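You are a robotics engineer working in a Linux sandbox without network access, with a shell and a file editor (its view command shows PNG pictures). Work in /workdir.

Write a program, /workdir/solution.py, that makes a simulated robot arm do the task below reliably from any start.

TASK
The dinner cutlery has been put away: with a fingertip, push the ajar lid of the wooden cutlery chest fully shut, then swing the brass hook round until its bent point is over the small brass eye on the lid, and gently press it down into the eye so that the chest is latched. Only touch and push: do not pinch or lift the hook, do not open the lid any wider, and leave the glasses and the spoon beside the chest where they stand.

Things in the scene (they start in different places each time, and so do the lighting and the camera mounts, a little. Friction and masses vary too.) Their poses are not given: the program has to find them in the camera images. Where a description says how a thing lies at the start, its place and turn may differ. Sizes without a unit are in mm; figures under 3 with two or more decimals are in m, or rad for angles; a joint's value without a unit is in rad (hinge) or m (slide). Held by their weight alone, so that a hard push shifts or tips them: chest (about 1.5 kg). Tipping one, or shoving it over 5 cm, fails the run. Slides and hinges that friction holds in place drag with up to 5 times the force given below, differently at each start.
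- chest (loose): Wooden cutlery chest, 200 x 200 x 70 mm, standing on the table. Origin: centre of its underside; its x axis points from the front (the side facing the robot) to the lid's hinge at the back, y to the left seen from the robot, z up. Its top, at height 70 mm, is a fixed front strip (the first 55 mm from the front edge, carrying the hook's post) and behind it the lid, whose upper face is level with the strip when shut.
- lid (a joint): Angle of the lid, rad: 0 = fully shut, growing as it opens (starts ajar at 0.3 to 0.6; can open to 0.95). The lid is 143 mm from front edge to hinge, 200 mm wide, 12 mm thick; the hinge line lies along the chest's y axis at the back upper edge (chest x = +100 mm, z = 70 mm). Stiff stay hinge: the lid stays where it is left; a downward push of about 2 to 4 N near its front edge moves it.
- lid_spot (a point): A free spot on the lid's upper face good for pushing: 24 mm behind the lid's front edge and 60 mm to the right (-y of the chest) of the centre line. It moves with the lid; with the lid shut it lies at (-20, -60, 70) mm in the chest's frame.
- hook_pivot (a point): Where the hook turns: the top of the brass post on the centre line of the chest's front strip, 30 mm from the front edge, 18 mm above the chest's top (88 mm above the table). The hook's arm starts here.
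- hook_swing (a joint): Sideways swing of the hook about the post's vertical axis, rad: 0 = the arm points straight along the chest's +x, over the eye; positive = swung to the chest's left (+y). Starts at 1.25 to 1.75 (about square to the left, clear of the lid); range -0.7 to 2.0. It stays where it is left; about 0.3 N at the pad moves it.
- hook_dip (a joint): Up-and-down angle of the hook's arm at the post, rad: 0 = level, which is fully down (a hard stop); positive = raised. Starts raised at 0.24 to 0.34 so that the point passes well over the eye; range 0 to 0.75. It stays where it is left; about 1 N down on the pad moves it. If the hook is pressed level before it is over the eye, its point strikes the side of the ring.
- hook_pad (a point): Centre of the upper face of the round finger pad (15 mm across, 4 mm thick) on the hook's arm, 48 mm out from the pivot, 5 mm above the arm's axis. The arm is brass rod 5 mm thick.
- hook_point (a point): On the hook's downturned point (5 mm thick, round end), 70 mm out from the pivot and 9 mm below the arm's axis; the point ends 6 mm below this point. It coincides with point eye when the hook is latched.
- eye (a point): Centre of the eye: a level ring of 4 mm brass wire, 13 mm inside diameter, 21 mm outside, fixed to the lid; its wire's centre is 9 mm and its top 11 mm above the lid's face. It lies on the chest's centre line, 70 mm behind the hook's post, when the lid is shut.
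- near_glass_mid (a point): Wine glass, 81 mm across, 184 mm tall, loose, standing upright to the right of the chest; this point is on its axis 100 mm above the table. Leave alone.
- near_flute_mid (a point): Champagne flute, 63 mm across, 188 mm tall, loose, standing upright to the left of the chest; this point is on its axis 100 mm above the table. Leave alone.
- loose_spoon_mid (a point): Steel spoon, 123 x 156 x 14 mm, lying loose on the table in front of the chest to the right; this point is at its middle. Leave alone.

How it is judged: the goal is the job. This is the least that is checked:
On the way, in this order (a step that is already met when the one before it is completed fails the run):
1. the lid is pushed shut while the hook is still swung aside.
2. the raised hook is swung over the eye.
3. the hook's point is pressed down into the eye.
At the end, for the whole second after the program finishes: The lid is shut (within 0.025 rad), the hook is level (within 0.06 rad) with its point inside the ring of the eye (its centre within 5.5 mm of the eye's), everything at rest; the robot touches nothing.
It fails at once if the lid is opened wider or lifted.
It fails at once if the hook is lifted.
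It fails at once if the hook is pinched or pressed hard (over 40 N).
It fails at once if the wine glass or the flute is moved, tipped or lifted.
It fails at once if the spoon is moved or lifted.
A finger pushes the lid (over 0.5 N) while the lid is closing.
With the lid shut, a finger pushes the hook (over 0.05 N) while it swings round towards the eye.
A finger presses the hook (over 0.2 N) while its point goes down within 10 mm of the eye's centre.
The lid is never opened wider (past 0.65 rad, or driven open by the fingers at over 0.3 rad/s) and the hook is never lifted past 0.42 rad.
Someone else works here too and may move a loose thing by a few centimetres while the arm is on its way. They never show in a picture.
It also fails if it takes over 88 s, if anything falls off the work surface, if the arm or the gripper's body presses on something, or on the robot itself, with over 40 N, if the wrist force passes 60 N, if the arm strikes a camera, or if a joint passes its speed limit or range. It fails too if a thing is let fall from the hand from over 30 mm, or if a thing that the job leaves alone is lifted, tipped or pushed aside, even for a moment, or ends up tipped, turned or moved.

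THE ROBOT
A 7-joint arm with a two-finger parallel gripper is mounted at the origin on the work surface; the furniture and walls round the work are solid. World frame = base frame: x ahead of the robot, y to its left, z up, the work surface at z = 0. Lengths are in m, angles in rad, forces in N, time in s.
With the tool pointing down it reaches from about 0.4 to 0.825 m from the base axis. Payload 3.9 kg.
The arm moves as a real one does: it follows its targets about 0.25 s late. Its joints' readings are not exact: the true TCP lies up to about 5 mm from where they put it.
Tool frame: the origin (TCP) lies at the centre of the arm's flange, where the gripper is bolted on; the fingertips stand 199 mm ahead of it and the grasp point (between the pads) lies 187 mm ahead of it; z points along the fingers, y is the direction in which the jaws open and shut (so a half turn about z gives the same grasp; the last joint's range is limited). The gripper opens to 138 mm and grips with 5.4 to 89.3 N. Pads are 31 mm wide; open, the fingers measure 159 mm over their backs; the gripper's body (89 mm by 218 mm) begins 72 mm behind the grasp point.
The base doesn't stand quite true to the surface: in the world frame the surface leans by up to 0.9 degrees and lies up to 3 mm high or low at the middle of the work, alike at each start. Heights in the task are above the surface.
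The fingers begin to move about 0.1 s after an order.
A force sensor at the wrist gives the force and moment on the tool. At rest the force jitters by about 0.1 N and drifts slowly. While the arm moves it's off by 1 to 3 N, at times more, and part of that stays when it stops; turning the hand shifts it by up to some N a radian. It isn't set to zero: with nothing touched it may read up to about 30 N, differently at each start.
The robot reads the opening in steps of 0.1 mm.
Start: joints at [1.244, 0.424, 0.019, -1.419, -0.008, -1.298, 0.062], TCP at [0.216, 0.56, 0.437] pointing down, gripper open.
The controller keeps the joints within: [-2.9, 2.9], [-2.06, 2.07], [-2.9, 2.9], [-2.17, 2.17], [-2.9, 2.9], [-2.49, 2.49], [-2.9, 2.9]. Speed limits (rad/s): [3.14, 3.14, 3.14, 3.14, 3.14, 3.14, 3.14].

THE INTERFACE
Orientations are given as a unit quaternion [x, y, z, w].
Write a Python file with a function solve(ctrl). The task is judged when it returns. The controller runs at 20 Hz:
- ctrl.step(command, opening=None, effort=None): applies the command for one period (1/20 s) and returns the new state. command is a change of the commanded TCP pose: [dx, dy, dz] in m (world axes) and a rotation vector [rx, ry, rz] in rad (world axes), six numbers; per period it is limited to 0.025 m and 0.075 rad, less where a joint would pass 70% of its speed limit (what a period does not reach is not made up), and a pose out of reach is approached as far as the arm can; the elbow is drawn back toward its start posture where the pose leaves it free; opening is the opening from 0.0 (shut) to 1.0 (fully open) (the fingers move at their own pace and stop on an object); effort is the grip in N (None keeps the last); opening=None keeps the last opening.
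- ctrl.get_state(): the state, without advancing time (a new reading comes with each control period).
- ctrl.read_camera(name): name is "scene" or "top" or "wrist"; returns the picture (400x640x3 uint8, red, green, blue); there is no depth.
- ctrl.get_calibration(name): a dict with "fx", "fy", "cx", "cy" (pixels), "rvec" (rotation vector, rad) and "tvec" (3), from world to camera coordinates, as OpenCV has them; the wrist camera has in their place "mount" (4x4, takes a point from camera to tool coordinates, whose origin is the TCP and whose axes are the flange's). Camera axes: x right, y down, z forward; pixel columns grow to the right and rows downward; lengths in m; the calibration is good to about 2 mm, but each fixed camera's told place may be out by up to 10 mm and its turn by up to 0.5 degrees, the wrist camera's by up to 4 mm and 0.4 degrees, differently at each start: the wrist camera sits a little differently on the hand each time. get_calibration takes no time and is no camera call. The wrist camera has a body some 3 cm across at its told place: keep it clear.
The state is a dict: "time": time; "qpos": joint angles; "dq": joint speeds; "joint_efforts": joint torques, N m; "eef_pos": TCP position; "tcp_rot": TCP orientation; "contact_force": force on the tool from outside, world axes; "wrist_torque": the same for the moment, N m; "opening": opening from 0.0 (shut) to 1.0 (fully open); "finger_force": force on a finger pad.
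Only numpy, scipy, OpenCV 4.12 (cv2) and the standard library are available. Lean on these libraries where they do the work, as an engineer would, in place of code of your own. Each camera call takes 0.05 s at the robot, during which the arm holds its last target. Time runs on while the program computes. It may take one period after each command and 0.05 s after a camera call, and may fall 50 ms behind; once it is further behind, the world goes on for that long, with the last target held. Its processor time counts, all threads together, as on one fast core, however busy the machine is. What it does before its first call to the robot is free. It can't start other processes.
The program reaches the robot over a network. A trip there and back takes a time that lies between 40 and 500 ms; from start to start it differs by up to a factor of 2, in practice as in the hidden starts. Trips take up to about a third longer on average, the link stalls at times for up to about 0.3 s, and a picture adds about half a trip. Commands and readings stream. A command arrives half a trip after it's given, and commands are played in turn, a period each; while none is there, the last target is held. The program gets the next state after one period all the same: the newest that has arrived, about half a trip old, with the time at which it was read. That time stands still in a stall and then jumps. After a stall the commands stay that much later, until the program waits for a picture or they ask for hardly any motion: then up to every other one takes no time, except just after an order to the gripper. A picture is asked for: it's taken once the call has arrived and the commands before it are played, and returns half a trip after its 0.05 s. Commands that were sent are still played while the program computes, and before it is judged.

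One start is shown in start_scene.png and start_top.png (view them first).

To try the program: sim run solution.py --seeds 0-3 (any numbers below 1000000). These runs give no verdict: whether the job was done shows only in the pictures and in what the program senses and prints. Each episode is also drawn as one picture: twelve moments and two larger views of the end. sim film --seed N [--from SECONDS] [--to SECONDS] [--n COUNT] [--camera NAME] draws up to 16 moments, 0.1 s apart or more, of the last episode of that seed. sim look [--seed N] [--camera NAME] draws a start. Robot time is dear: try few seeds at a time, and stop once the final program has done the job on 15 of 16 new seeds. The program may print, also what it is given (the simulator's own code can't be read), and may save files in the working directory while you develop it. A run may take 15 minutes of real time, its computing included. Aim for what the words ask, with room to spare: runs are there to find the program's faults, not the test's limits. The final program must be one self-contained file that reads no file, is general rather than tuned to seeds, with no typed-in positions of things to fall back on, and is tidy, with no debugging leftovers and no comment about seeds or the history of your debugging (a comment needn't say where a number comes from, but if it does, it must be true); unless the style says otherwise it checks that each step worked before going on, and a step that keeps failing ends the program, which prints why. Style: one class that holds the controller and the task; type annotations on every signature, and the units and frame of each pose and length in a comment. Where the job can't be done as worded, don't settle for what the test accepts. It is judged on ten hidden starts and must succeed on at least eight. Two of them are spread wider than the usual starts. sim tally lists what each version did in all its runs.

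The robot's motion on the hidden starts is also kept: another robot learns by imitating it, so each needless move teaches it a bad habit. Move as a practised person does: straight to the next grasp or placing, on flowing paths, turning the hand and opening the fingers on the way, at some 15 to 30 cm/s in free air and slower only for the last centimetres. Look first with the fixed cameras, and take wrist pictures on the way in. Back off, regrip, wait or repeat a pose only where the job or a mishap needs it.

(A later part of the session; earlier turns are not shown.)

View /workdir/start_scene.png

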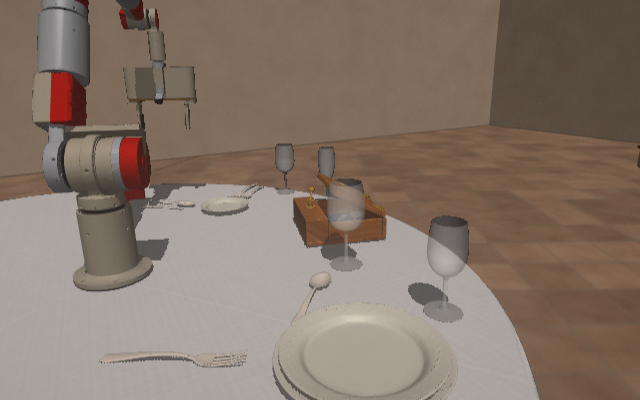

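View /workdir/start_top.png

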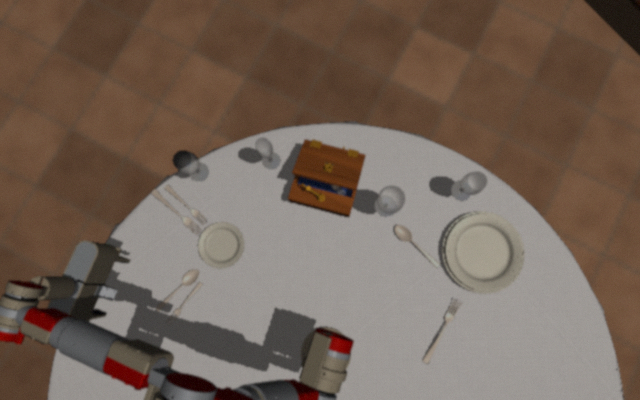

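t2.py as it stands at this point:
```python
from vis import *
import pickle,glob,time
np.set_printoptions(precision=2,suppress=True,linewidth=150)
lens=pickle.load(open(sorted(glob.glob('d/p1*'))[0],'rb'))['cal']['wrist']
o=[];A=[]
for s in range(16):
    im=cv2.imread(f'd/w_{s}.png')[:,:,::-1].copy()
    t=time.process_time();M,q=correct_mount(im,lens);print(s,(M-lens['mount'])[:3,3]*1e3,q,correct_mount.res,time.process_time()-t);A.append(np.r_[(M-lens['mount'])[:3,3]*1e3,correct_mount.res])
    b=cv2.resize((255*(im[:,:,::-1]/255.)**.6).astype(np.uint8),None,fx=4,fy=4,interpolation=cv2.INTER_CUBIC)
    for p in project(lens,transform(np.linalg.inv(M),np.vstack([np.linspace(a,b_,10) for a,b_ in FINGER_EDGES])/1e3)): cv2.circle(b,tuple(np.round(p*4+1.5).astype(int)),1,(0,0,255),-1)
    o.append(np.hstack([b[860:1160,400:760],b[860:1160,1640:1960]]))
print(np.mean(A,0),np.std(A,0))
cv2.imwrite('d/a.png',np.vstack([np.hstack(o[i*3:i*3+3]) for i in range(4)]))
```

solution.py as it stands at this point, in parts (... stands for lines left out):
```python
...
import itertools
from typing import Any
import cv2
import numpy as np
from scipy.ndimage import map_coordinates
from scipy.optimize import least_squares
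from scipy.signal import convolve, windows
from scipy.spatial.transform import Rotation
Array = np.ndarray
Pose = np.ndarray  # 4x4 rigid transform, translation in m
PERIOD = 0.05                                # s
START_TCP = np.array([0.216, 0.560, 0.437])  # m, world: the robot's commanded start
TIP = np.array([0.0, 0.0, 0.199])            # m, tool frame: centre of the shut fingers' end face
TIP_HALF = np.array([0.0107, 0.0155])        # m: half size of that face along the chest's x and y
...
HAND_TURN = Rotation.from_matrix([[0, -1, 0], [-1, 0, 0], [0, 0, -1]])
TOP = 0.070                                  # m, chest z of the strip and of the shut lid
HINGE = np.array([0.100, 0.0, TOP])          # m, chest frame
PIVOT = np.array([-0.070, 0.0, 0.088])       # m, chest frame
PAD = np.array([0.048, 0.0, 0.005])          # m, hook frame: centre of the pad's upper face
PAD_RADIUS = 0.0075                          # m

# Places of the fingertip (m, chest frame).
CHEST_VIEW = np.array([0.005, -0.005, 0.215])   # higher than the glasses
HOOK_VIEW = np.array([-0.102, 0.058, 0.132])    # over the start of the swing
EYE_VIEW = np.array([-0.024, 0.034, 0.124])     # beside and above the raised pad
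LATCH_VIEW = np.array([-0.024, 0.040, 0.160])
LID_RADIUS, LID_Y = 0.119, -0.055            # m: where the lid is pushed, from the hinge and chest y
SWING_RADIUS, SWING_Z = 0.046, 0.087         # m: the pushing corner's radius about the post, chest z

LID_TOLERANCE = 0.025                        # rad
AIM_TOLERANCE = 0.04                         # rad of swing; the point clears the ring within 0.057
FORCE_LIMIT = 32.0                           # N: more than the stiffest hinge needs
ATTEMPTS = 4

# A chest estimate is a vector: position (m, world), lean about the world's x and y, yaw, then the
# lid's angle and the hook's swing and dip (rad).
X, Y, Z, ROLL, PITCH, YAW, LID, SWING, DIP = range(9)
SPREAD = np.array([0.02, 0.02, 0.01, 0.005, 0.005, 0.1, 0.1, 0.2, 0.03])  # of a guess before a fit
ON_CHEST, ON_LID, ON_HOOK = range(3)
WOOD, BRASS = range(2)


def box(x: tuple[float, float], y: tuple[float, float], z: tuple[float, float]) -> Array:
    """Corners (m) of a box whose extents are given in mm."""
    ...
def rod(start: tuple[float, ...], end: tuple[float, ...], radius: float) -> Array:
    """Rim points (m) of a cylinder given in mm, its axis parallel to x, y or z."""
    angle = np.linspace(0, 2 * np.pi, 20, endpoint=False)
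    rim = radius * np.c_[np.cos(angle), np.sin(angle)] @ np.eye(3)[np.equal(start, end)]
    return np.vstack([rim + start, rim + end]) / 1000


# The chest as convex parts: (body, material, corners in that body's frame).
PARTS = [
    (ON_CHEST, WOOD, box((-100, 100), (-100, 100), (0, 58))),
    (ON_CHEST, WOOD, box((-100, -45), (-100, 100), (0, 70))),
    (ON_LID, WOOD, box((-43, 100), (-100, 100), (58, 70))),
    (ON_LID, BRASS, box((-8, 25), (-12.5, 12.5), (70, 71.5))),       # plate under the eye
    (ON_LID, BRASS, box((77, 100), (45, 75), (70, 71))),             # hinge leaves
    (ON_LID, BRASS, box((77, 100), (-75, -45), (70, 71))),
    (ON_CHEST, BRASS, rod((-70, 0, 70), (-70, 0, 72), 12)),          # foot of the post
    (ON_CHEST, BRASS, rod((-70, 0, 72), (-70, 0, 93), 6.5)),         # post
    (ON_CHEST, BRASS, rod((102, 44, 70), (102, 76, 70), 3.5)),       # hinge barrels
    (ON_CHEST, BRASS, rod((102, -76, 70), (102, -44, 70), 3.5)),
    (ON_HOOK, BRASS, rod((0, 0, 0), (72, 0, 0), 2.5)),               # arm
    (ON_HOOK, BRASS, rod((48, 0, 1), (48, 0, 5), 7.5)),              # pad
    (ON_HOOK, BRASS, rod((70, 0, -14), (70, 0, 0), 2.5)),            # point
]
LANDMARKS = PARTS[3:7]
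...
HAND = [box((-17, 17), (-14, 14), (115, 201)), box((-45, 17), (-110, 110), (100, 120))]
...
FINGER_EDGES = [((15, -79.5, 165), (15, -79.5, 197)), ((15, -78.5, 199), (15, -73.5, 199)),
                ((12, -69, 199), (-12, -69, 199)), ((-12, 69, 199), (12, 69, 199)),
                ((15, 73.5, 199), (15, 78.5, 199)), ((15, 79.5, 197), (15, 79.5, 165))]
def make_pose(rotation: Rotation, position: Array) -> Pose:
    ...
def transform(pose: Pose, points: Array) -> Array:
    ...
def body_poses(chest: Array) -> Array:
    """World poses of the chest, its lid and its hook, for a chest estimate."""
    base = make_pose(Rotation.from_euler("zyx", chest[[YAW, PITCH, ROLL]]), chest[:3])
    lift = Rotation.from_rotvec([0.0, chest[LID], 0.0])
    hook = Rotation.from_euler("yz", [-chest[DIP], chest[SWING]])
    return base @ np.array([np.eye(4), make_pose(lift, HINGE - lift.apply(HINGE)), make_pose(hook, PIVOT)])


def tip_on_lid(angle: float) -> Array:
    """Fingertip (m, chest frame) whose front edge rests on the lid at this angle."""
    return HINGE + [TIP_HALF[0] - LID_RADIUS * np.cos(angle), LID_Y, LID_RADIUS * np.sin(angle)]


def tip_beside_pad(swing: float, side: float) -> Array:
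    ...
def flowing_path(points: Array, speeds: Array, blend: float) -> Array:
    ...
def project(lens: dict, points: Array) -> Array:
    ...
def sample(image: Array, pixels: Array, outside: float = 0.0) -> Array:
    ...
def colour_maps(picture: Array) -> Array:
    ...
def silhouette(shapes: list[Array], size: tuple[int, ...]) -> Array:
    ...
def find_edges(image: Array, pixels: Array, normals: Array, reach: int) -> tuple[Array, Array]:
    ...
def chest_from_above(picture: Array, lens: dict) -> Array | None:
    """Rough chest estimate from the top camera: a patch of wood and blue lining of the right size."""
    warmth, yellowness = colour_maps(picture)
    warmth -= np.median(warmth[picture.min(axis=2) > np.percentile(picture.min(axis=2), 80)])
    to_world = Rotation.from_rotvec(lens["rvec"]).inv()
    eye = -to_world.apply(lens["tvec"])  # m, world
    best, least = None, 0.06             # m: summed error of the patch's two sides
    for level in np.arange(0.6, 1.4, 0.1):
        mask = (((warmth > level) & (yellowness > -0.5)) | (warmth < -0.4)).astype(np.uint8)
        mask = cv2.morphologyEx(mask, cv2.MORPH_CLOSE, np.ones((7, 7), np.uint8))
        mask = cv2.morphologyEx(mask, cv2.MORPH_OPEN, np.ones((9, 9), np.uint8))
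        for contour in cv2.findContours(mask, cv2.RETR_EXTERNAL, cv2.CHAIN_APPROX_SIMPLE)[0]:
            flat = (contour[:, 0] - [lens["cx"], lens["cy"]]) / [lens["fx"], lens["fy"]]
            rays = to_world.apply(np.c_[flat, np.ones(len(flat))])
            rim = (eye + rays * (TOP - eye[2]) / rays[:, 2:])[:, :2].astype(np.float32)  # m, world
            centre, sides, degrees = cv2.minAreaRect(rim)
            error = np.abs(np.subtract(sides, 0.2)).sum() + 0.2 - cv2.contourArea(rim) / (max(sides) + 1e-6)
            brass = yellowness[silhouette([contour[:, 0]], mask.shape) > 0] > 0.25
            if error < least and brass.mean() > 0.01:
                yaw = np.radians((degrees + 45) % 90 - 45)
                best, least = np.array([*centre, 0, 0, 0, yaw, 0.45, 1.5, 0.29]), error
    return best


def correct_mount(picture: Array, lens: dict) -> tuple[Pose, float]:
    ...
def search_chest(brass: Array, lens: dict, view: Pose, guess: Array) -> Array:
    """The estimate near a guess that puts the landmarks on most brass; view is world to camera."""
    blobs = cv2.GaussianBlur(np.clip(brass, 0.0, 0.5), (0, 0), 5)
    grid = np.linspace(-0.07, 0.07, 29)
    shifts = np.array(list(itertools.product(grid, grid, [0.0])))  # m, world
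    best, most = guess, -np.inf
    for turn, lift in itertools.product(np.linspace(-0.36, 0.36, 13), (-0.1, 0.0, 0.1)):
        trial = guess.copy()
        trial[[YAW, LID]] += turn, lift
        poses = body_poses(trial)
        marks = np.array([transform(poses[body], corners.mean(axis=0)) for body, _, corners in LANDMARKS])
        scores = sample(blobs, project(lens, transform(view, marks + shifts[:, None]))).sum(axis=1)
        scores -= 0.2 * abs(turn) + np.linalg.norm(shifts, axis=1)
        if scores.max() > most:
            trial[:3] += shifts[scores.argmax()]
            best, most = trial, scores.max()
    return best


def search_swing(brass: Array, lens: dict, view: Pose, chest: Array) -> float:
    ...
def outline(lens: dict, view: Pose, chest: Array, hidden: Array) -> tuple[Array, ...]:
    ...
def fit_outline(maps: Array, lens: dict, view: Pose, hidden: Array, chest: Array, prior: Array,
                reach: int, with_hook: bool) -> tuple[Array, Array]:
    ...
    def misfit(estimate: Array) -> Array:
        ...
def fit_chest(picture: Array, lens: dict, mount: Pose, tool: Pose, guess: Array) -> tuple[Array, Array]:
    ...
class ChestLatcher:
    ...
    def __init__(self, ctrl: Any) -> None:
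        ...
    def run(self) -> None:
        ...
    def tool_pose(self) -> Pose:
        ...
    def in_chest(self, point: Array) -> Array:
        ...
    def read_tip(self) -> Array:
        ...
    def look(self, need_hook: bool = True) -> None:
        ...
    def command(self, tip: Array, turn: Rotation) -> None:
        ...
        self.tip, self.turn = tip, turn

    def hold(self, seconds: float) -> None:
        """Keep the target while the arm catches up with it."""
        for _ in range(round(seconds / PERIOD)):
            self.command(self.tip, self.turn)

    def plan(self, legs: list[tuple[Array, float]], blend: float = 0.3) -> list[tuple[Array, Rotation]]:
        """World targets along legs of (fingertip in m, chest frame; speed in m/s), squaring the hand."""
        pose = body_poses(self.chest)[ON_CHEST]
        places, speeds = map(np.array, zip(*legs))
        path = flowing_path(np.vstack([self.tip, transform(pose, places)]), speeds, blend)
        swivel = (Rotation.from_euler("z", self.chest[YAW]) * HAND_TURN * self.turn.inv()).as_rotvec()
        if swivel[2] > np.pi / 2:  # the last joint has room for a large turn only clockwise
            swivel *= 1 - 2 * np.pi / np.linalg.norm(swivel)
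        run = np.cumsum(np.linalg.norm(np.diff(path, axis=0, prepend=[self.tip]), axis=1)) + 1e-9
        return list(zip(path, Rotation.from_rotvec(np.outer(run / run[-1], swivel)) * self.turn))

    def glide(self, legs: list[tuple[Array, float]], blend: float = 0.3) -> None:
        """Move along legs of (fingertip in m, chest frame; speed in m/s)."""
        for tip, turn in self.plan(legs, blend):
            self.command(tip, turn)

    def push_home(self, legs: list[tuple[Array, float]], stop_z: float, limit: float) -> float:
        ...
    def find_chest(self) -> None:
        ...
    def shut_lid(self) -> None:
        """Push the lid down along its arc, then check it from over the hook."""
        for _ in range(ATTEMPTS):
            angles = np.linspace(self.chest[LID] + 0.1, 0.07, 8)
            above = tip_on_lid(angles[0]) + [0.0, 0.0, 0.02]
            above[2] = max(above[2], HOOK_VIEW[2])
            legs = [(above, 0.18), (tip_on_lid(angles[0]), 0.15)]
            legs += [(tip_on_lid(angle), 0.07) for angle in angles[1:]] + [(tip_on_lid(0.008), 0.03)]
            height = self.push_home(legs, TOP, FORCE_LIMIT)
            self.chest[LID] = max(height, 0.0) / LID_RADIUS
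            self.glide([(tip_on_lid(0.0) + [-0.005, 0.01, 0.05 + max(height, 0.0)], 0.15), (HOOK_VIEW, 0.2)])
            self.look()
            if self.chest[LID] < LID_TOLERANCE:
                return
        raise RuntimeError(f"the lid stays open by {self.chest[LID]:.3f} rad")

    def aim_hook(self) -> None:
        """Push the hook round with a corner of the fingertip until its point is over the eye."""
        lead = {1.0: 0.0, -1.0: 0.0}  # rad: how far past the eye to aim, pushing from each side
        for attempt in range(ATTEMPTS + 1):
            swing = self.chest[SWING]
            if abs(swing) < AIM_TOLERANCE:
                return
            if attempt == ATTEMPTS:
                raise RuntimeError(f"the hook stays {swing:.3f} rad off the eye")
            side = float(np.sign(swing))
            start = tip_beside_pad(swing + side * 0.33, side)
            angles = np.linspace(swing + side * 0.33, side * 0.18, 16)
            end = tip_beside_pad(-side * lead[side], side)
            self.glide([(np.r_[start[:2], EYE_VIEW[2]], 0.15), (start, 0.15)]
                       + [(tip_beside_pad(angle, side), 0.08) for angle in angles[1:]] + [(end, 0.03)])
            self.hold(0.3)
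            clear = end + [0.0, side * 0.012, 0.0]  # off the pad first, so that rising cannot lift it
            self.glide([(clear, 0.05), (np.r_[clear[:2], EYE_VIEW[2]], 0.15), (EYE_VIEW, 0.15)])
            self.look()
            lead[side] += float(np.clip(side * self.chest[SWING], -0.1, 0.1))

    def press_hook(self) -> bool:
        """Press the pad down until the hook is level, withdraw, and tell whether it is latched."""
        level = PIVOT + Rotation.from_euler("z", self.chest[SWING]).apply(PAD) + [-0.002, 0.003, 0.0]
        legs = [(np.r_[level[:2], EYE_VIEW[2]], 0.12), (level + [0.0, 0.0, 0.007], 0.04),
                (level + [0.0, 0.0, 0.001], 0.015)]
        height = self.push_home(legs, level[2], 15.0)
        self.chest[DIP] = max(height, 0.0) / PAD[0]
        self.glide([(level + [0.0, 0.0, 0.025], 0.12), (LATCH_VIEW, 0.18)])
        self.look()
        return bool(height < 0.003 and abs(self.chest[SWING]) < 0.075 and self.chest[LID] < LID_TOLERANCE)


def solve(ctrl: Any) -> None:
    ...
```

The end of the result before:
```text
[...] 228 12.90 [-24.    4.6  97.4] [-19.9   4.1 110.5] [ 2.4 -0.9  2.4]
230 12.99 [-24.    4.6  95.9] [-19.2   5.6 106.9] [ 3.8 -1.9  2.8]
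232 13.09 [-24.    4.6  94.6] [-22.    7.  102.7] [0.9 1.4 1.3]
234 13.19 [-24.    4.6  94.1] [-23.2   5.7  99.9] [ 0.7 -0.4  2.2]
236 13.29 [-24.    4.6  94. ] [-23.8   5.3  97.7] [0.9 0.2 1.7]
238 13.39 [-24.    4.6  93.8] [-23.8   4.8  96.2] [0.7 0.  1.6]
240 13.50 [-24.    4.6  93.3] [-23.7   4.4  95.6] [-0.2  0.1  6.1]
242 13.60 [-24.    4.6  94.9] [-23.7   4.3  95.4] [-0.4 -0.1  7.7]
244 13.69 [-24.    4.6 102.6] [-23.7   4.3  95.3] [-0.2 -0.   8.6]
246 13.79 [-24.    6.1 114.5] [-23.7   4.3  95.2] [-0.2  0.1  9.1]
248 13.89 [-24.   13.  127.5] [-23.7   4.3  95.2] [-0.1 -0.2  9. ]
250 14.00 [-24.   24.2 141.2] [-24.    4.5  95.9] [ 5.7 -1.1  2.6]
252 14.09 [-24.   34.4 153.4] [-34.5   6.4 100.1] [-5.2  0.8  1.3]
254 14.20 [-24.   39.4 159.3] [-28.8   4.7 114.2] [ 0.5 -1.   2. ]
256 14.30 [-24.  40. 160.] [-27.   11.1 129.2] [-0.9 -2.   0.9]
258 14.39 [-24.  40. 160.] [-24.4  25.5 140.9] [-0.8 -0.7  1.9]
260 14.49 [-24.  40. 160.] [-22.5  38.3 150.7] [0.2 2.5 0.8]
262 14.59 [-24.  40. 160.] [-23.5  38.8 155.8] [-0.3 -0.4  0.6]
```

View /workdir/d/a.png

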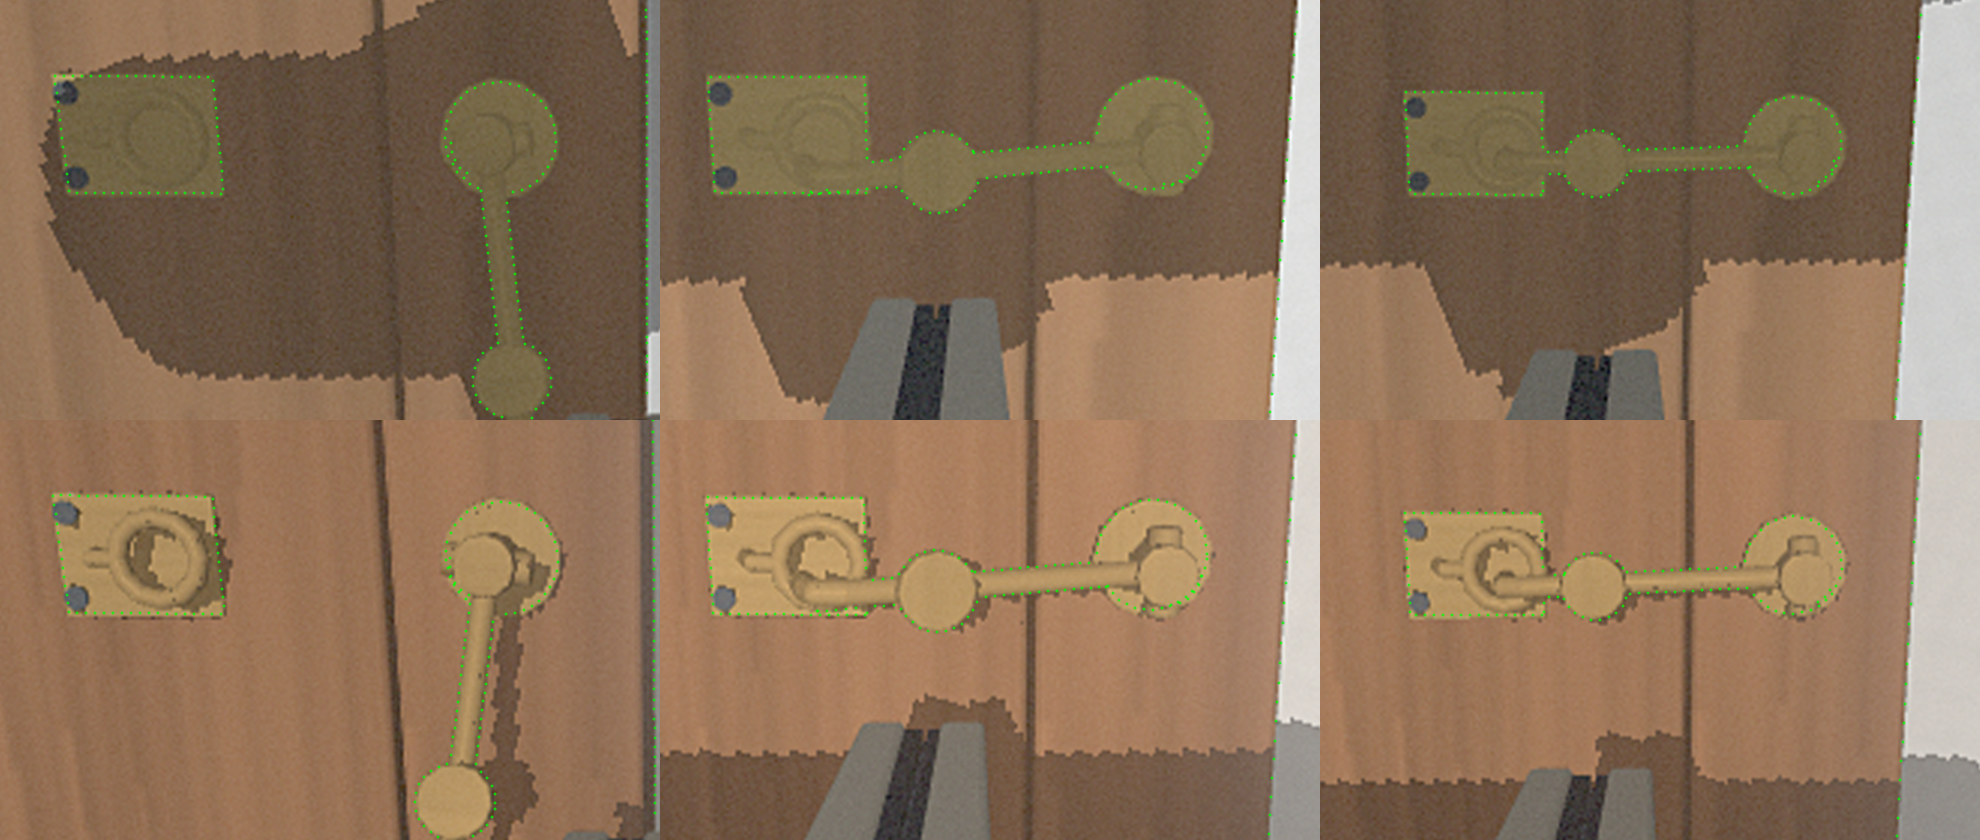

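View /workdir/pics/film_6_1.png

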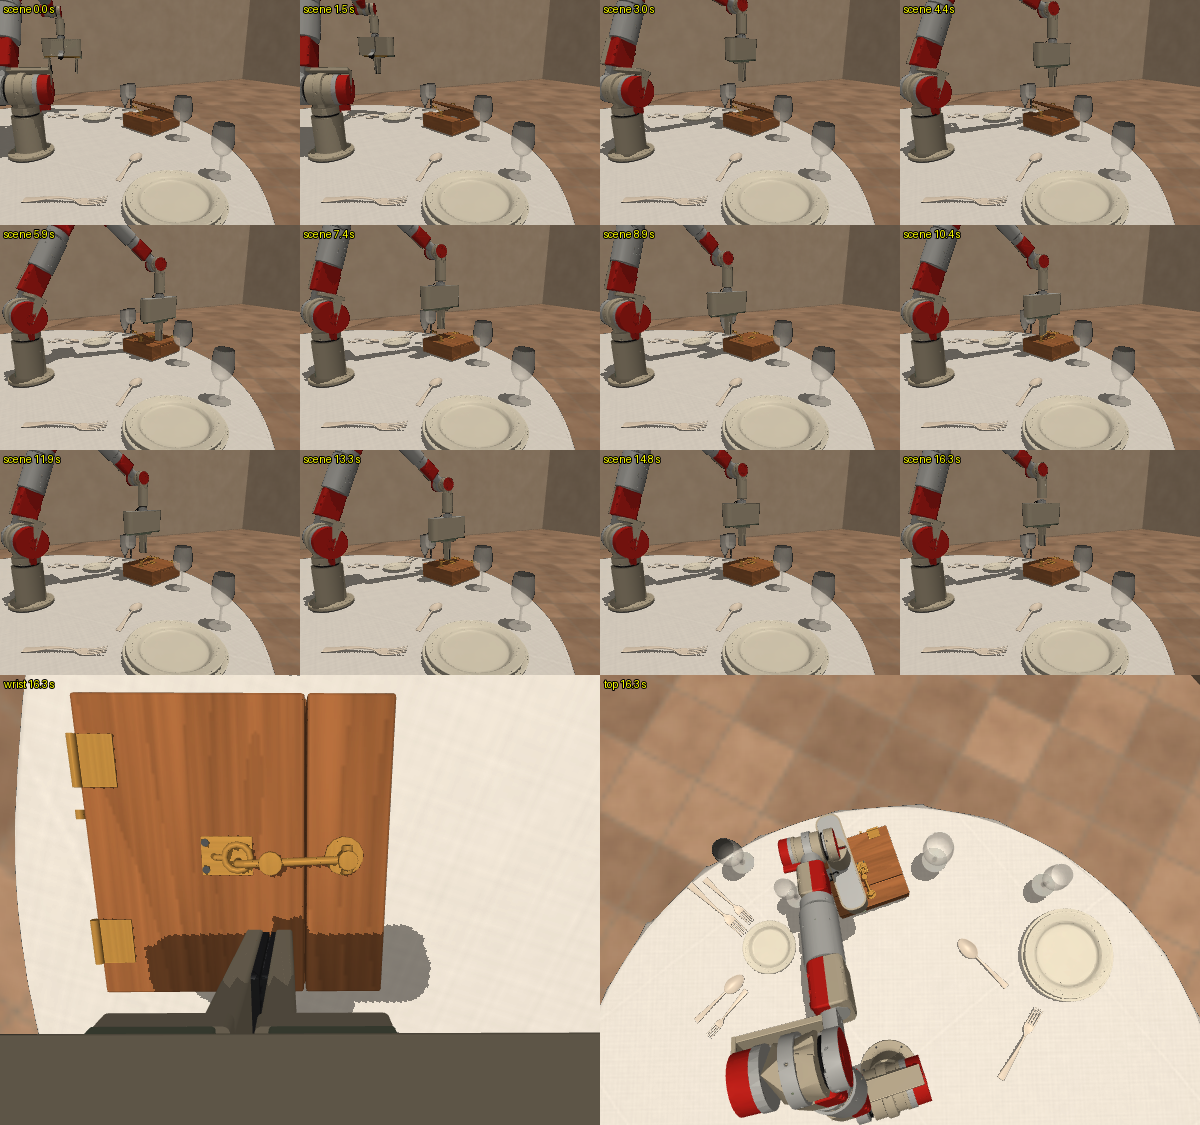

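```bash
cd /workdir; cat > bundle.py <<'E'
import solution as S
from solution import *
import pickle,glob
np.set_printoptions(precision=2,suppress=True,linewidth=170)
obs=[]
for f in sorted(glob.glob('d/r_*'))[:8]:
    r=pickle.load(open(f,'rb'))
    for k,(pic,lens,M,tool,g,c,q,n) in enumerate(r['fits']): obs.append([colour_maps(pic),lens,M,tool,c.copy(),k>0])
for f in sorted(glob.glob('d/p1*')):
    d=pickle.load(open(f,'rb'));lens=d['cal']['wrist'];ch=chest_from_above(d['pics'][0][2],d['cal']['top']);M,_=correct_mount(d['pics'][1][2],lens)
    for i in (2,3,5,6,7):
        n,tag,im,s0,s=d['pics'][i];g=ch.copy();g[LID]=.45 if i<5 else 0;tool=make_pose(Rotation.from_quat(s['tcp_rot']),s['eef_pos'])
        obs.append([colour_maps(im),lens,M,tool,fit_chest(im,lens,M,tool,g)[0],i>=5])
P0=dict(k1=0,f=0,cx=0,cy=0,top=100,ztop=70,bot=100,p0=-8,p1=25,py=12.5,pz=71.5,l0=77,la=45,lb=75,lz=71,fr=12,fz=72,bx=102,bz=70,br=3.5,ba=44,bb=76,pr=7.5,ar=2.5)
SD=dict(k1=50,f=.01,cx=.01,cy=.01,top=.01);import sys
if len(sys.argv)>1: SD=eval(sys.argv[1])
def parts(v):
    p=type('p',(),dict(zip(P0,v)));t=p.top
    return [(0,0,box((-p.bot,p.bot),(-p.bot,p.bot),(0,1))),(0,0,box((-t,t),(-t,t),(1,58))),(0,0,box((-t,-45),(-t,t),(1,p.ztop))),(1,0,box((-43,t),(-t,t),(58,p.ztop))),
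    (1,1,box((p.p0,p.p1),(-p.py,p.py),(70,p.pz))),(1,1,box((p.l0,100),(p.la,p.lb),(70,p.lz))),(1,1,box((p.l0,100),(-p.lb,-p.la),(70,p.lz))),
    (0,1,rod((-70,0,70),(-70,0,p.fz),p.fr)),(0,1,rod((-70,0,72),(-70,0,93),6.5)),(0,1,rod((p.bx,p.ba,p.bz),(p.bx,p.bb,p.bz),p.br)),(0,1,rod((p.bx,-p.bb,p.bz),(p.bx,-p.ba,p.bz),p.br)),
    (2,1,rod((0,0,0),(72,0,0),p.ar)),(2,1,rod((48,0,1),(48,0,5),p.pr)),(2,1,rod((70,0,-14),(70,0,0),2.5))]
v0=np.array(list(P0.values()),float);sd=np.array([SD.get(k,2) for k in P0]);v=v0.copy()
def proj(lens,pc,v):
    n=pc[:,:2]/pc[:,2:];n=n*(1+v[0]/1e3*(n**2).sum(1,keepdims=True));return n*(lens['fx']+v[1])+[lens['cx']+v[2],lens['cy']+v[3]]
for it in range(8):
    S.project=lambda l,p:proj(l,p.reshape(-1,3),v)
    base=parts(v);dP=[np.vstack([c for _,_,c in parts(v+e*.01)])-np.vstack([c for _,_,c in base]) for e in np.eye(len(v))]
    H=np.diag(1/sd**2);b=(v0-v)/sd**2;st=[];rs=[]
    for o in obs:
        maps,lens,M,tool,c,shut=o;view=np.linalg.inv(tool@M)
        if shut:c[LID]=0
        hid=silhouette([proj(lens,transform(np.linalg.inv(M),h),v) for h in HAND],(400,640))
        S.PARTS=base;B,Mt,pl,px,nr=outline(lens,view,c,hid)
        # map the samples to hull edges to get their dependence on the dimensions
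        allc=np.vstack([q for _,_,q in base]);poses=view@body_poses(c);A=[];Bb=[];off0=0;body=[]
        for bd,mt,q in base:
            h=cv2.convexHull(proj(lens,transform(poses[bd],q),v).astype(np.float32),returnPoints=False)[:,0]+off0;A+=list(h);Bb+=list(np.roll(h,-1));body+=[bd*2+mt]*len(h);off0+=len(q)
        A=np.array(A);Bb=np.array(Bb);e=allc[Bb]-allc[A];t=np.clip(((pl[:,None]-allc[A])*e).sum(2)/(e*e).sum(1),0,1)
        j=(np.linalg.norm(allc[A]+t[...,None]*e-pl[:,None],axis=2)+(np.array(body)!=(B*2+Mt)[:,None])).argmin(1);t=t[np.arange(len(j)),j][:,None]
        of=np.zeros(len(B));he=of.copy()
        for m in (0,1):of[Mt==m],he[Mt==m]=find_edges(maps[m],px[Mt==m],nr[Mt==m],3)
        def F(c,pl,v):
            p=(view@body_poses(c))[B];return (proj(lens,np.einsum('nij,nj->ni',p[:,:3,:3],pl)+p[:,:3,3],v)*nr).sum(1)
        f0=F(c,pl,v);Jc=np.array([F(c+e*1e-5,pl,v)-f0 for e in np.eye(9)]).T/1e-5
        Jv=np.array([F(c,pl+d[A[j]]*(1-t)+d[Bb[j]]*t,v+e*.01)-f0 for d,e in zip(dP,np.eye(len(v)))]).T/.01
        w=(he>.15)/(1+(of/.6)**2);pr=np.diag([0,0,0,1,1,0,1e12 if shut else 1,1,400.])
        Hc=Jc.T@(w[:,None]*Jc)+pr;Hx=Jc.T@(w[:,None]*Jv);bc=Jc.T@(w*of);Hi=np.linalg.inv(Hc)
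        H+=Jv.T@(w[:,None]*Jv)-Hx.T@Hi@Hx;b+=Jv.T@(w*of)-Hx.T@Hi@bc;st.append((Hi,Hx,bc));rs.append(np.abs(of[he>.15]))
    dv=np.linalg.solve(H,b);v+=dv
    for o,(Hi,Hx,bc) in zip(obs,st):o[4]+=Hi@(bc-Hx@dv)
    print(np.median(np.concatenate(rs)).round(3),end=' ')
print({k:round(float(x),2) for k,x in zip(P0,v)})
for o in obs:print(o[4]*1e3)
E
export OMP_NUM_THREADS=1; python3 bundle.py;  python3 bundle.py "dict(k1=50,f=10,cx=10,cy=10,top=.01)" | head -1; python3 bundle.py "dict(k1=.01,f=.01,cx=.01,cy=.01,top=.01)" | head -1
```

```text
0.253 0.121 0.113 0.112 0.112 0.112 0.112 0.112 {'k1': -0.75, 'f': 0.0, 'cx': 0.0, 'cy': -0.0, 'top': 100.0, 'ztop': 68.48, 'bot': 100.02, 'p0': -8.8, 'p1': 25.03, 'py': 13.03, 'pz': 71.19, 'l0': 76.22, 'la': 44.09, 'lb': 76.14, 'lz': 70.83, 'fr': 12.68, 'fz': 73.34, 'bx': 101.04, 'bz': 70.54, 'br': 3.27, 'ba': 44.37, 'bb': 76.0, 'pr': 7.21, 'ar': 2.48}
[ 539.88   65.45   -0.96    3.39  -10.58  321.86  394.05 1471.34  293.39]
[ 538.5    64.7     0.03    6.32  -11.88  317.38   -0.   1460.74  310.91]
[539.4   64.44   0.05   8.27 -15.07 318.04  -0.     8.06 306.69]
[539.1   64.84   0.46   6.94 -13.41 318.74  -0.    41.76  -4.2 ]
[ 548.06  -93.95    0.26    1.29  -18.52 -331.1   545.22 1712.65  271.08]
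[ 546.79  -93.56   -0.48    2.09  -18.87 -334.69   -0.   1702.85  290.08]
[ 547.63  -94.46   -0.15    4.29  -19.06 -332.33   -0.     28.25  289.32]
[ 547.59  -94.55    0.22    2.5   -18.33 -334.49   -0.     29.01   11.71]
[ 538.69   66.25   -0.51    8.2   -11.86  321.73  394.44 1468.97  297.83]
[ 539.4    66.38    1.09   14.87  -13.09  320.29  397.78 1464.73  314.95]
[ 539.23   64.53    0.19    0.66  -15.28  320.33    0.   1467.23  293.35]
[ 539.14   65.05    0.13    6.74  -14.15  319.25   -0.   1457.06  274.63]
[ 539.51   65.5     0.14    5.4   -14.83  319.88   -0.   1434.19  220.03]
[ 547.56  -93.57   -0.79    2.64  -15.06 -329.93  543.7  1713.8   281.56]
[ 548.02  -93.85    0.18    7.65  -22.37 -332.79  545.31 1713.58  283.64]
[ 547.57  -93.81   -0.1     5.7   -20.26 -331.94    0.   1706.39  288.56]
[ 547.19  -95.18   -0.1     2.44  -19.78 -334.21   -0.   1704.26  233.11]
[ 547.72  -93.74   -0.05    2.01  -18.39 -332.04   -0.   1703.92  291.83]
0.253 0.113 0.106 0.106 0.107 0.107 0.108 0.108 {'k1': -3.49, 'f': 1.24, 'cx': 1.96, 'cy': -2.53, 'top': 100.0, 'ztop': 68.22, 'bot': 100.0, 'p0': -8.92, 'p1': 24.83, 'py': 13.03, 'pz': 71.25, 'l0': 75.98, 'la': 44.09, 'lb': 76.17, 'lz': 70.72, 'fr': 12.69, 'fz': 73.11, 'bx': 100.75, 'bz': 70.36, 'br': 3.39, 'ba': 44.38, 'bb': 76.0, 'pr': 7.18, 'ar': 2.47}
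0.253 0.121 0.113 0.112 0.112 0.112 0.111 0.111 {'k1': -0.0, 'f': 0.0, 'cx': 0.0, 'cy': -0.0, 'top': 100.0, 'ztop': 68.47, 'bot': 100.02, 'p0': -8.79, 'p1': 25.05, 'py': 13.04, 'pz': 71.17, 'l0': 76.22, 'la': 44.09, 'lb': 76.14, 'lz': 70.8, 'fr': 12.68, 'fz': 73.31, 'bx': 101.07, 'bz': 70.51, 'br': 3.25, 'ba': 44.37, 'bb': 76.01, 'pr': 7.22, 'ar': 2.48}
```

```bash
cd /workdir; python3 - <<'E'
s=open('solution.py').read()
a=s.index("# The chest as convex parts");b=s.index("    (ON_HOOK, BRASS, rod((0, 0, 0)")
s=s[:a]+'''# The chest as convex parts: (body, material, corners in that body's frame). The wood's edges are
# rounded, so its outline lies a little below the top.
PARTS = [
    (ON_CHEST, WOOD, box((-100, 100), (-100, 100), (0, 58))),
    (ON_CHEST, WOOD, box((-100, -45), (-100, 100), (0, 68.5))),
    (ON_LID, WOOD, box((-43, 100), (-100, 100), (58, 68.5))),
    (ON_LID, BRASS, box((-8.8, 25), (-13, 13), (70, 71.2))),         # plate under the eye
    (ON_LID, BRASS, box((76, 100), (44, 76), (70, 70.8))),           # hinge leaves
    (ON_LID, BRASS, box((76, 100), (-76, -44), (70, 70.8))),
    (ON_CHEST, BRASS, rod((-70, 0, 70), (-70, 0, 73.3), 12.7)),      # foot of the post
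    (ON_CHEST, BRASS, rod((-70, 0, 72), (-70, 0, 93), 6.5)),         # post
    (ON_CHEST, BRASS, rod((101, 44, 70.5), (101, 76, 70.5), 3.3)),   # hinge barrels
    (ON_CHEST, BRASS, rod((101, -76, 70.5), (101, -44, 70.5), 3.3)),
'''+s[b:]
def rep(a,b):
    global s
    assert s.count(a)==1,a
    s=s.replace(a,b)
rep("(48, 0, 5), 7.5))","(48, 0, 5), 7.3))")
rep("0.01, 0.005, 0.005,","0.01, 0.01, 0.01,")
rep("EYE_VIEW = np.array([-0.024, 0.034, 0.124])","EYE_VIEW = np.array([-0.024, 0.025, 0.124])")
rep("AIM_TOLERANCE = 0.04 ","AIM_TOLERANCE = 0.035")
rep('''def tip_on_lid(''','''def landmarks(chest: Array) -> Array:
    """Centres (m, world) of the broad brass fittings: eye plate, hinge leaves and post's foot."""
    poses = body_poses(chest)
    return np.array([transform(poses[body], corners.mean(axis=0)) for body, _, corners in LANDMARKS])


def tip_on_lid(''')
rep('''        poses = body_poses(trial)
        marks = np.array([transform(poses[body], corners.mean(axis=0)) for body, _, corners in LANDMARKS])
        scores = sample(blobs, project(lens, transform(view, marks + shifts[:, None]))).sum(axis=1)
''','''        scores = sample(blobs, project(lens, transform(view, landmarks(trial) + shifts[:, None]))).sum(axis=1)
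''')
rep('''    best, least = None, 0.06             # m: summed error of the patch's two sides
''','''    best, least = None, 0.06             # m: how far the patch is from a full square of 0.2 m
''')
rep('''                yaw = np.radians((degrees + 45) % 90 - 45)
                best, least = np.array([*centre, 0, 0, 0, yaw, 0.45, 1.5, 0.29]), error
    return best
''','''                best, least = (centre, degrees), error
    if best is None:
        return None
    # The brass fittings tell which side is the front. Lid and hook get the middles of their ranges.
    centre, degrees = best
    yaws = np.radians(degrees % 90 - np.array([0, 90]))
    guesses = [np.array([*centre, 0, 0, 0, yaw, 0.45, 1.5, 0.29]) for yaw in yaws if abs(yaw) < 1.1]
    view = make_pose(to_world.inv(), lens["tvec"])
    blobs = cv2.GaussianBlur(yellowness.clip(0), (0, 0), 2)
    return max(guesses, key=lambda guess: sample(blobs, project(lens, transform(view, landmarks(guess)))).sum())
''')
rep('''            legs = [(above, 0.18), (tip_on_lid(angles[0]), 0.15)]
''','''            here = self.in_chest(self.tip)
            legs = [(np.r_[here[:2], max(here[2], above[2])], 0.15), (above, 0.18), (tip_on_lid(angles[0]), 0.15)]
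''')
rep("(tip_on_lid(0.008), 0.03)","(tip_on_lid(0.014), 0.03)")
rep("blend: float = 0.3) -> list","blend: float = 0.4) -> list")
rep("blend: float = 0.3) -> None","blend: float = 0.4) -> None")
rep("(clear, 0.05), (np.r_[clear[:2], EYE_VIEW[2]], 0.15), (EYE_VIEW, 0.15)","(clear, 0.04), (np.r_[clear[:2], EYE_VIEW[2]], 0.13), (EYE_VIEW, 0.1)")
rep("[-0.002, 0.003, 0.0]","[-0.002, 0.008, 0.0]")
rep("[(np.r_[level[:2], EYE_VIEW[2]], 0.12), (level + [0.0, 0.0, 0.007], 0.04),","[(level + [0.0, 0.0, 0.028], 0.05), (level + [0.0, 0.0, 0.007], 0.035),")
rep("self.glide([(level + [0.0, 0.0, 0.025], 0.12), (LATCH_VIEW, 0.18)])","self.glide([(level + [0.0, 0.0, 0.008], 0.04), (level + [0.0, 0.0, 0.03], 0.12), (LATCH_VIEW, 0.15)])")
rep("return bool(height < 0.003 and abs(self.chest[SWING]) < 0.075 and self.chest[LID] < LID_TOLERANCE)","lid, swing, dip = self.chest[[LID, SWING, DIP]]\n        return bool(lid < LID_TOLERANCE and abs(swing) < 0.075 and dip < 0.06)")
open('solution.py','w').write(s)
E
for s in $(seq 0 59); do f=$(sim look --seed $s --camera top | awk '{print $2}'); mv $f d/t_$s.png; done
cat > t4.py <<'E'
from solution import *
import pickle,glob
lens=pickle.load(open(sorted(glob.glob('d/p1*'))[0],'rb'))['cal']['top'];o=[];A=[]
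view=make_pose(Rotation.from_rotvec(lens['rvec']),lens['tvec'])
for s in range(60):
    im=cv2.imread(f'd/t_{s}.png');c=chest_from_above(im[:,:,::-1].copy(),lens)
    if c is None: print('none',s)
    else:
        A.append(c[[0,1,5]])
        for p in project(lens,transform(view,np.vstack([landmarks(c),transform(body_poses(c)[0],box((-100,100),(-100,100),(70,70)))]))): cv2.circle(im,tuple(p.round().astype(int)),1,(0,255,0),-1)
    o.append(im[100:260,220:420])
A=np.array(A);print(A.min(0),A.max(0),np.sort(A[:,0]).round(3))
cv2.imwrite('d/a.png',np.vstack([np.hstack(o[i*10:i*10+10]) for i in range(6)]))
E
python3 t4.py
```

View /workdir/d/a.png

```text
none 21
none 34
none 41
[ 0.45706433 -0.13983294 -0.36648026] [0.56804711 0.12586556 0.32733223] [0.457 0.474 0.476 0.488 0.491 0.497 0.501 0.502 0.503 0.504 0.505 0.505
 0.506 0.508 0.512 0.513 0.515 0.518 0.518 0.518 0.52  0.52  0.521 0.521
 0.522 0.523 0.525 0.526 0.526 0.528 0.528 0.532 0.532 0.534 0.535 0.535
 0.537 0.537 0.538 0.539 0.54  0.542 0.543 0.544 0.546 0.548 0.548 0.548
 0.548 0.551 0.554 0.555 0.555 0.558 0.558 0.563 0.568]
```

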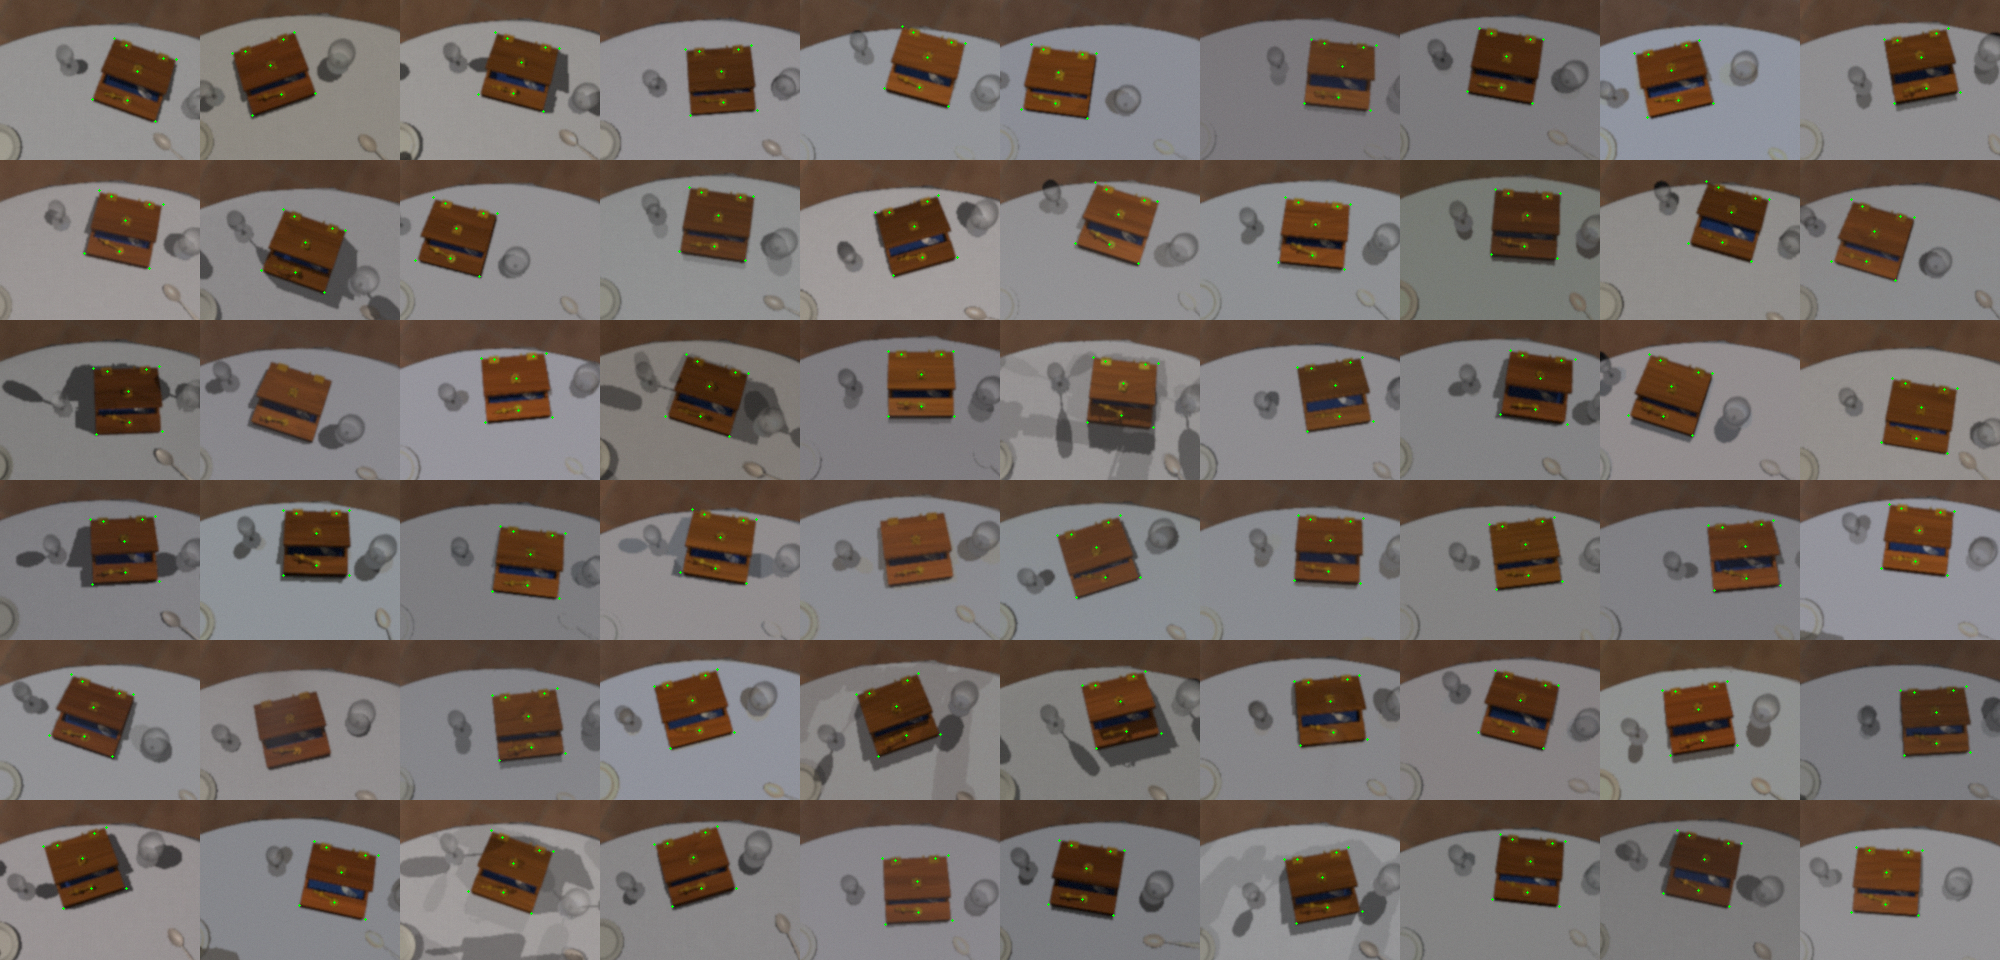

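```bash
cd /workdir; python3 - <<'E'
s=open('solution.py').read()
def rep(a,b):
    global s
    assert s.count(a)==1,a
    s=s.replace(a,b)
rep("np.arange(0.6, 1.4, 0.1)","np.arange(0.35, 1.4, 0.1)")
rep('''            brass = yellowness[silhouette([contour[:, 0]], mask.shape) > 0] > 0.25
            if error < least and brass.mean() > 0.01:
                best, least = (centre, degrees), error
''','''            if error < least:
                patch = yellowness[silhouette([contour[:, 0]], mask.shape) > 0]
                if np.percentile(patch, 99) > np.median(patch) + 0.1:  # it carries brass
                    best, least = (centre, degrees), error
''')
rep("yellowness.clip(0), (0, 0), 2)","yellowness.clip(-0.2), (0, 0), 2)")
open('solution.py','w').write(s)
E
python3 t4.py
for s in $(seq 16 59); do f=$(sim look --seed $s --camera wrist | awk '{print $2}'); mv $f d/w_$s.png; done
python3 -c "
from solution import *
import pickle,glob
np.set_printoptions(precision=1,suppress=True)
lens=pickle.load(open(sorted(glob.glob('d/p1*'))[0],'rb'))['cal']['wrist'];A=[]
for s in range(60):
    M,q=correct_mount(cv2.imread(f'd/w_{s}.png')[:,:,::-1].copy(),lens);A.append(np.r_[(M-lens['mount'])[:3,3]*1e3,q*100])
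A=np.array(A);print(A.mean(0),A.min(0),A.max(0),np.argsort(A[:,3])[:5],np.sort(A[:,3])[:5])
"
cat solution.py devtail.py > dev.py; sim run dev.py --seeds 11,20,25,41
```

```text
none 41
[ 0.45676365 -0.14003362 -0.36648026] [0.56763101 0.12610176 0.32221689] [0.457 0.474 0.476 0.488 0.491 0.497 0.502 0.502 0.504 0.504 0.505 0.505
 0.505 0.506 0.509 0.512 0.513 0.515 0.518 0.518 0.518 0.52  0.52  0.521
 0.521 0.522 0.523 0.525 0.525 0.527 0.528 0.528 0.531 0.532 0.533 0.534
 0.535 0.536 0.536 0.538 0.539 0.54  0.541 0.542 0.543 0.545 0.546 0.547
 0.547 0.549 0.549 0.551 0.553 0.554 0.555 0.557 0.558 0.562 0.568]
[ 0.7  2.1  1.4 99.7] [-3.  -1.3 -1.9 96.7] [  3.9   5.6   4.4 100. ] [31 19 43  8 23] [96.7 96.7 96.7 98.3 98.3]
seed 11: ran (19.36 s, 0.19 s of it while the program computed)
  peaks (forces smoothed over 0.04 s; joint_speed as a share of its limit): {'wrist_N': 25.69, 'joint_speed': 0.24}
  printed:
    mount [ 4.   0.4 -0.4] 1.0
    top [ 508.   -12.6 -326.5]
    t=4.5 [ 521.4  -10.4    0.1    2.5   -8.1 -325.2  349.4 1711.6  259.3] [96. 94. 92.] cpu 0.11
      push height 0.3
    t=9.3 [ 520.2  -10.3   -1.1    4.8   -3.9 -327.4   -2.4 1715.2  250.2] [ 98.  96. 100.] cpu 0.09
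    t=13.5 [ 522.1   -9.8   -0.1    7.9   -8.1 -324.3    2.3   27.1  237.5] [ 97.  97. 100.] cpu 0.11
      push height -0.1
    t=18.0 [ 521.9  -11.1    0.7    6.7   -7.2 -329.1   -1.7    0.7   -3.5] [ 99.  96. 100.] cpu 0.07
    The chest is shut and latched.
    d/r_5060553235.pkl
seed 20: ran (21.52 s, 0.33 s of it while the program computed)
  peaks (forces smoothed over 0.04 s; joint_speed as a share of its limit): {'wrist_N': 26.05, 'joint_speed': 0.18}
  printed:
    mount [0.8 1.7 3. ] 1.0
    top [ 526.1 -117.6  -13.8]
    t=4.4 [ 532.9 -101.4   -0.8    5.   -15.1   20.8  425.4 1286.1  252.1] [93. 96. 91.] cpu 0.12
      push height 1.5
    t=8.9 [ 531.5 -100.7   -0.5    8.5  -14.5   20.5   -1.5 1282.6  220. ] [98. 97. 96.] cpu 0.12
    t=12.7 [ 531.8 -101.3   -0.4   10.8  -15.7   21.2   -1.2   35.1  233.9] [ 98.  96. 100.] cpu 0.12
    t=15.9 [ 531.7 -101.2   -0.4   10.4  -14.8   21.2   -0.4    1.8  238.5] [ 98.  95. 100.] cpu 0.11
      push height 0.2
    t=20.2 [ 531.8 -100.8   -0.4    9.5  -15.9   20.9    0.5   -1.6    1.5] [ 99.  97. 100.] cpu 0.08
    The chest is shut and latched.
    d/r_5059704295.pkl
seed 25: ran (19.35 s, 0.26 s of it while the program computed)
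  peaks (forces smoothed over 0.04 s; joint_speed as a share of its limit): {'wrist_N': 27.08, 'joint_speed': 0.18}
  printed:
    mount [2.5 4.5 1.8] 0.9833333333333333
    top [541.8 -89.8 -82.8]
    t=4.6 [ 557.   -84.3   -0.4   -2.7  -18.6  -85.7  308.9 1357.4  286.4] [95. 98. 97.] cpu 0.08
      push height 0.9
    t=9.5 [ 554.4  -82.8    0.4    0.7  -16.4  -86.6   -1.2 1339.8  293.6] [98. 95. 95.] cpu 0.13
    t=13.5 [555.  -83.5  -0.    2.1 -17.6 -86.1   2.8  23.6 320.6] [97. 97. 96.] cpu 0.12
      push height 0.1
    t=18.0 [554.9 -83.6   0.4   2.  -16.5 -86.7  -1.6  18.    0.4] [100.  97. 100.] cpu 0.11
    The chest is shut and latched.
    d/r_5059787073.pkl
seed 41: ran (3.07 s, 0.17 s of it while the program computed)
  peaks (forces smoothed over 0.04 s; joint_speed as a share of its limit): {'wrist_N': 0.98, 'joint_speed': 0.01}
  printed:
    mount [-1.1  1.7  4.3] 1.0
    top None
    top None
    top None
    top None
    Stopped: the top camera does not make out the chest.
    d/r_5022863259.pkl
seed 11 drawn, picture: /workdir/pics/film_10_11.png
seed 20 drawn, picture: /workdir/pics/film_10_20.png
seed 25 drawn, picture: /workdir/pics/film_10_25.png
4 run
```

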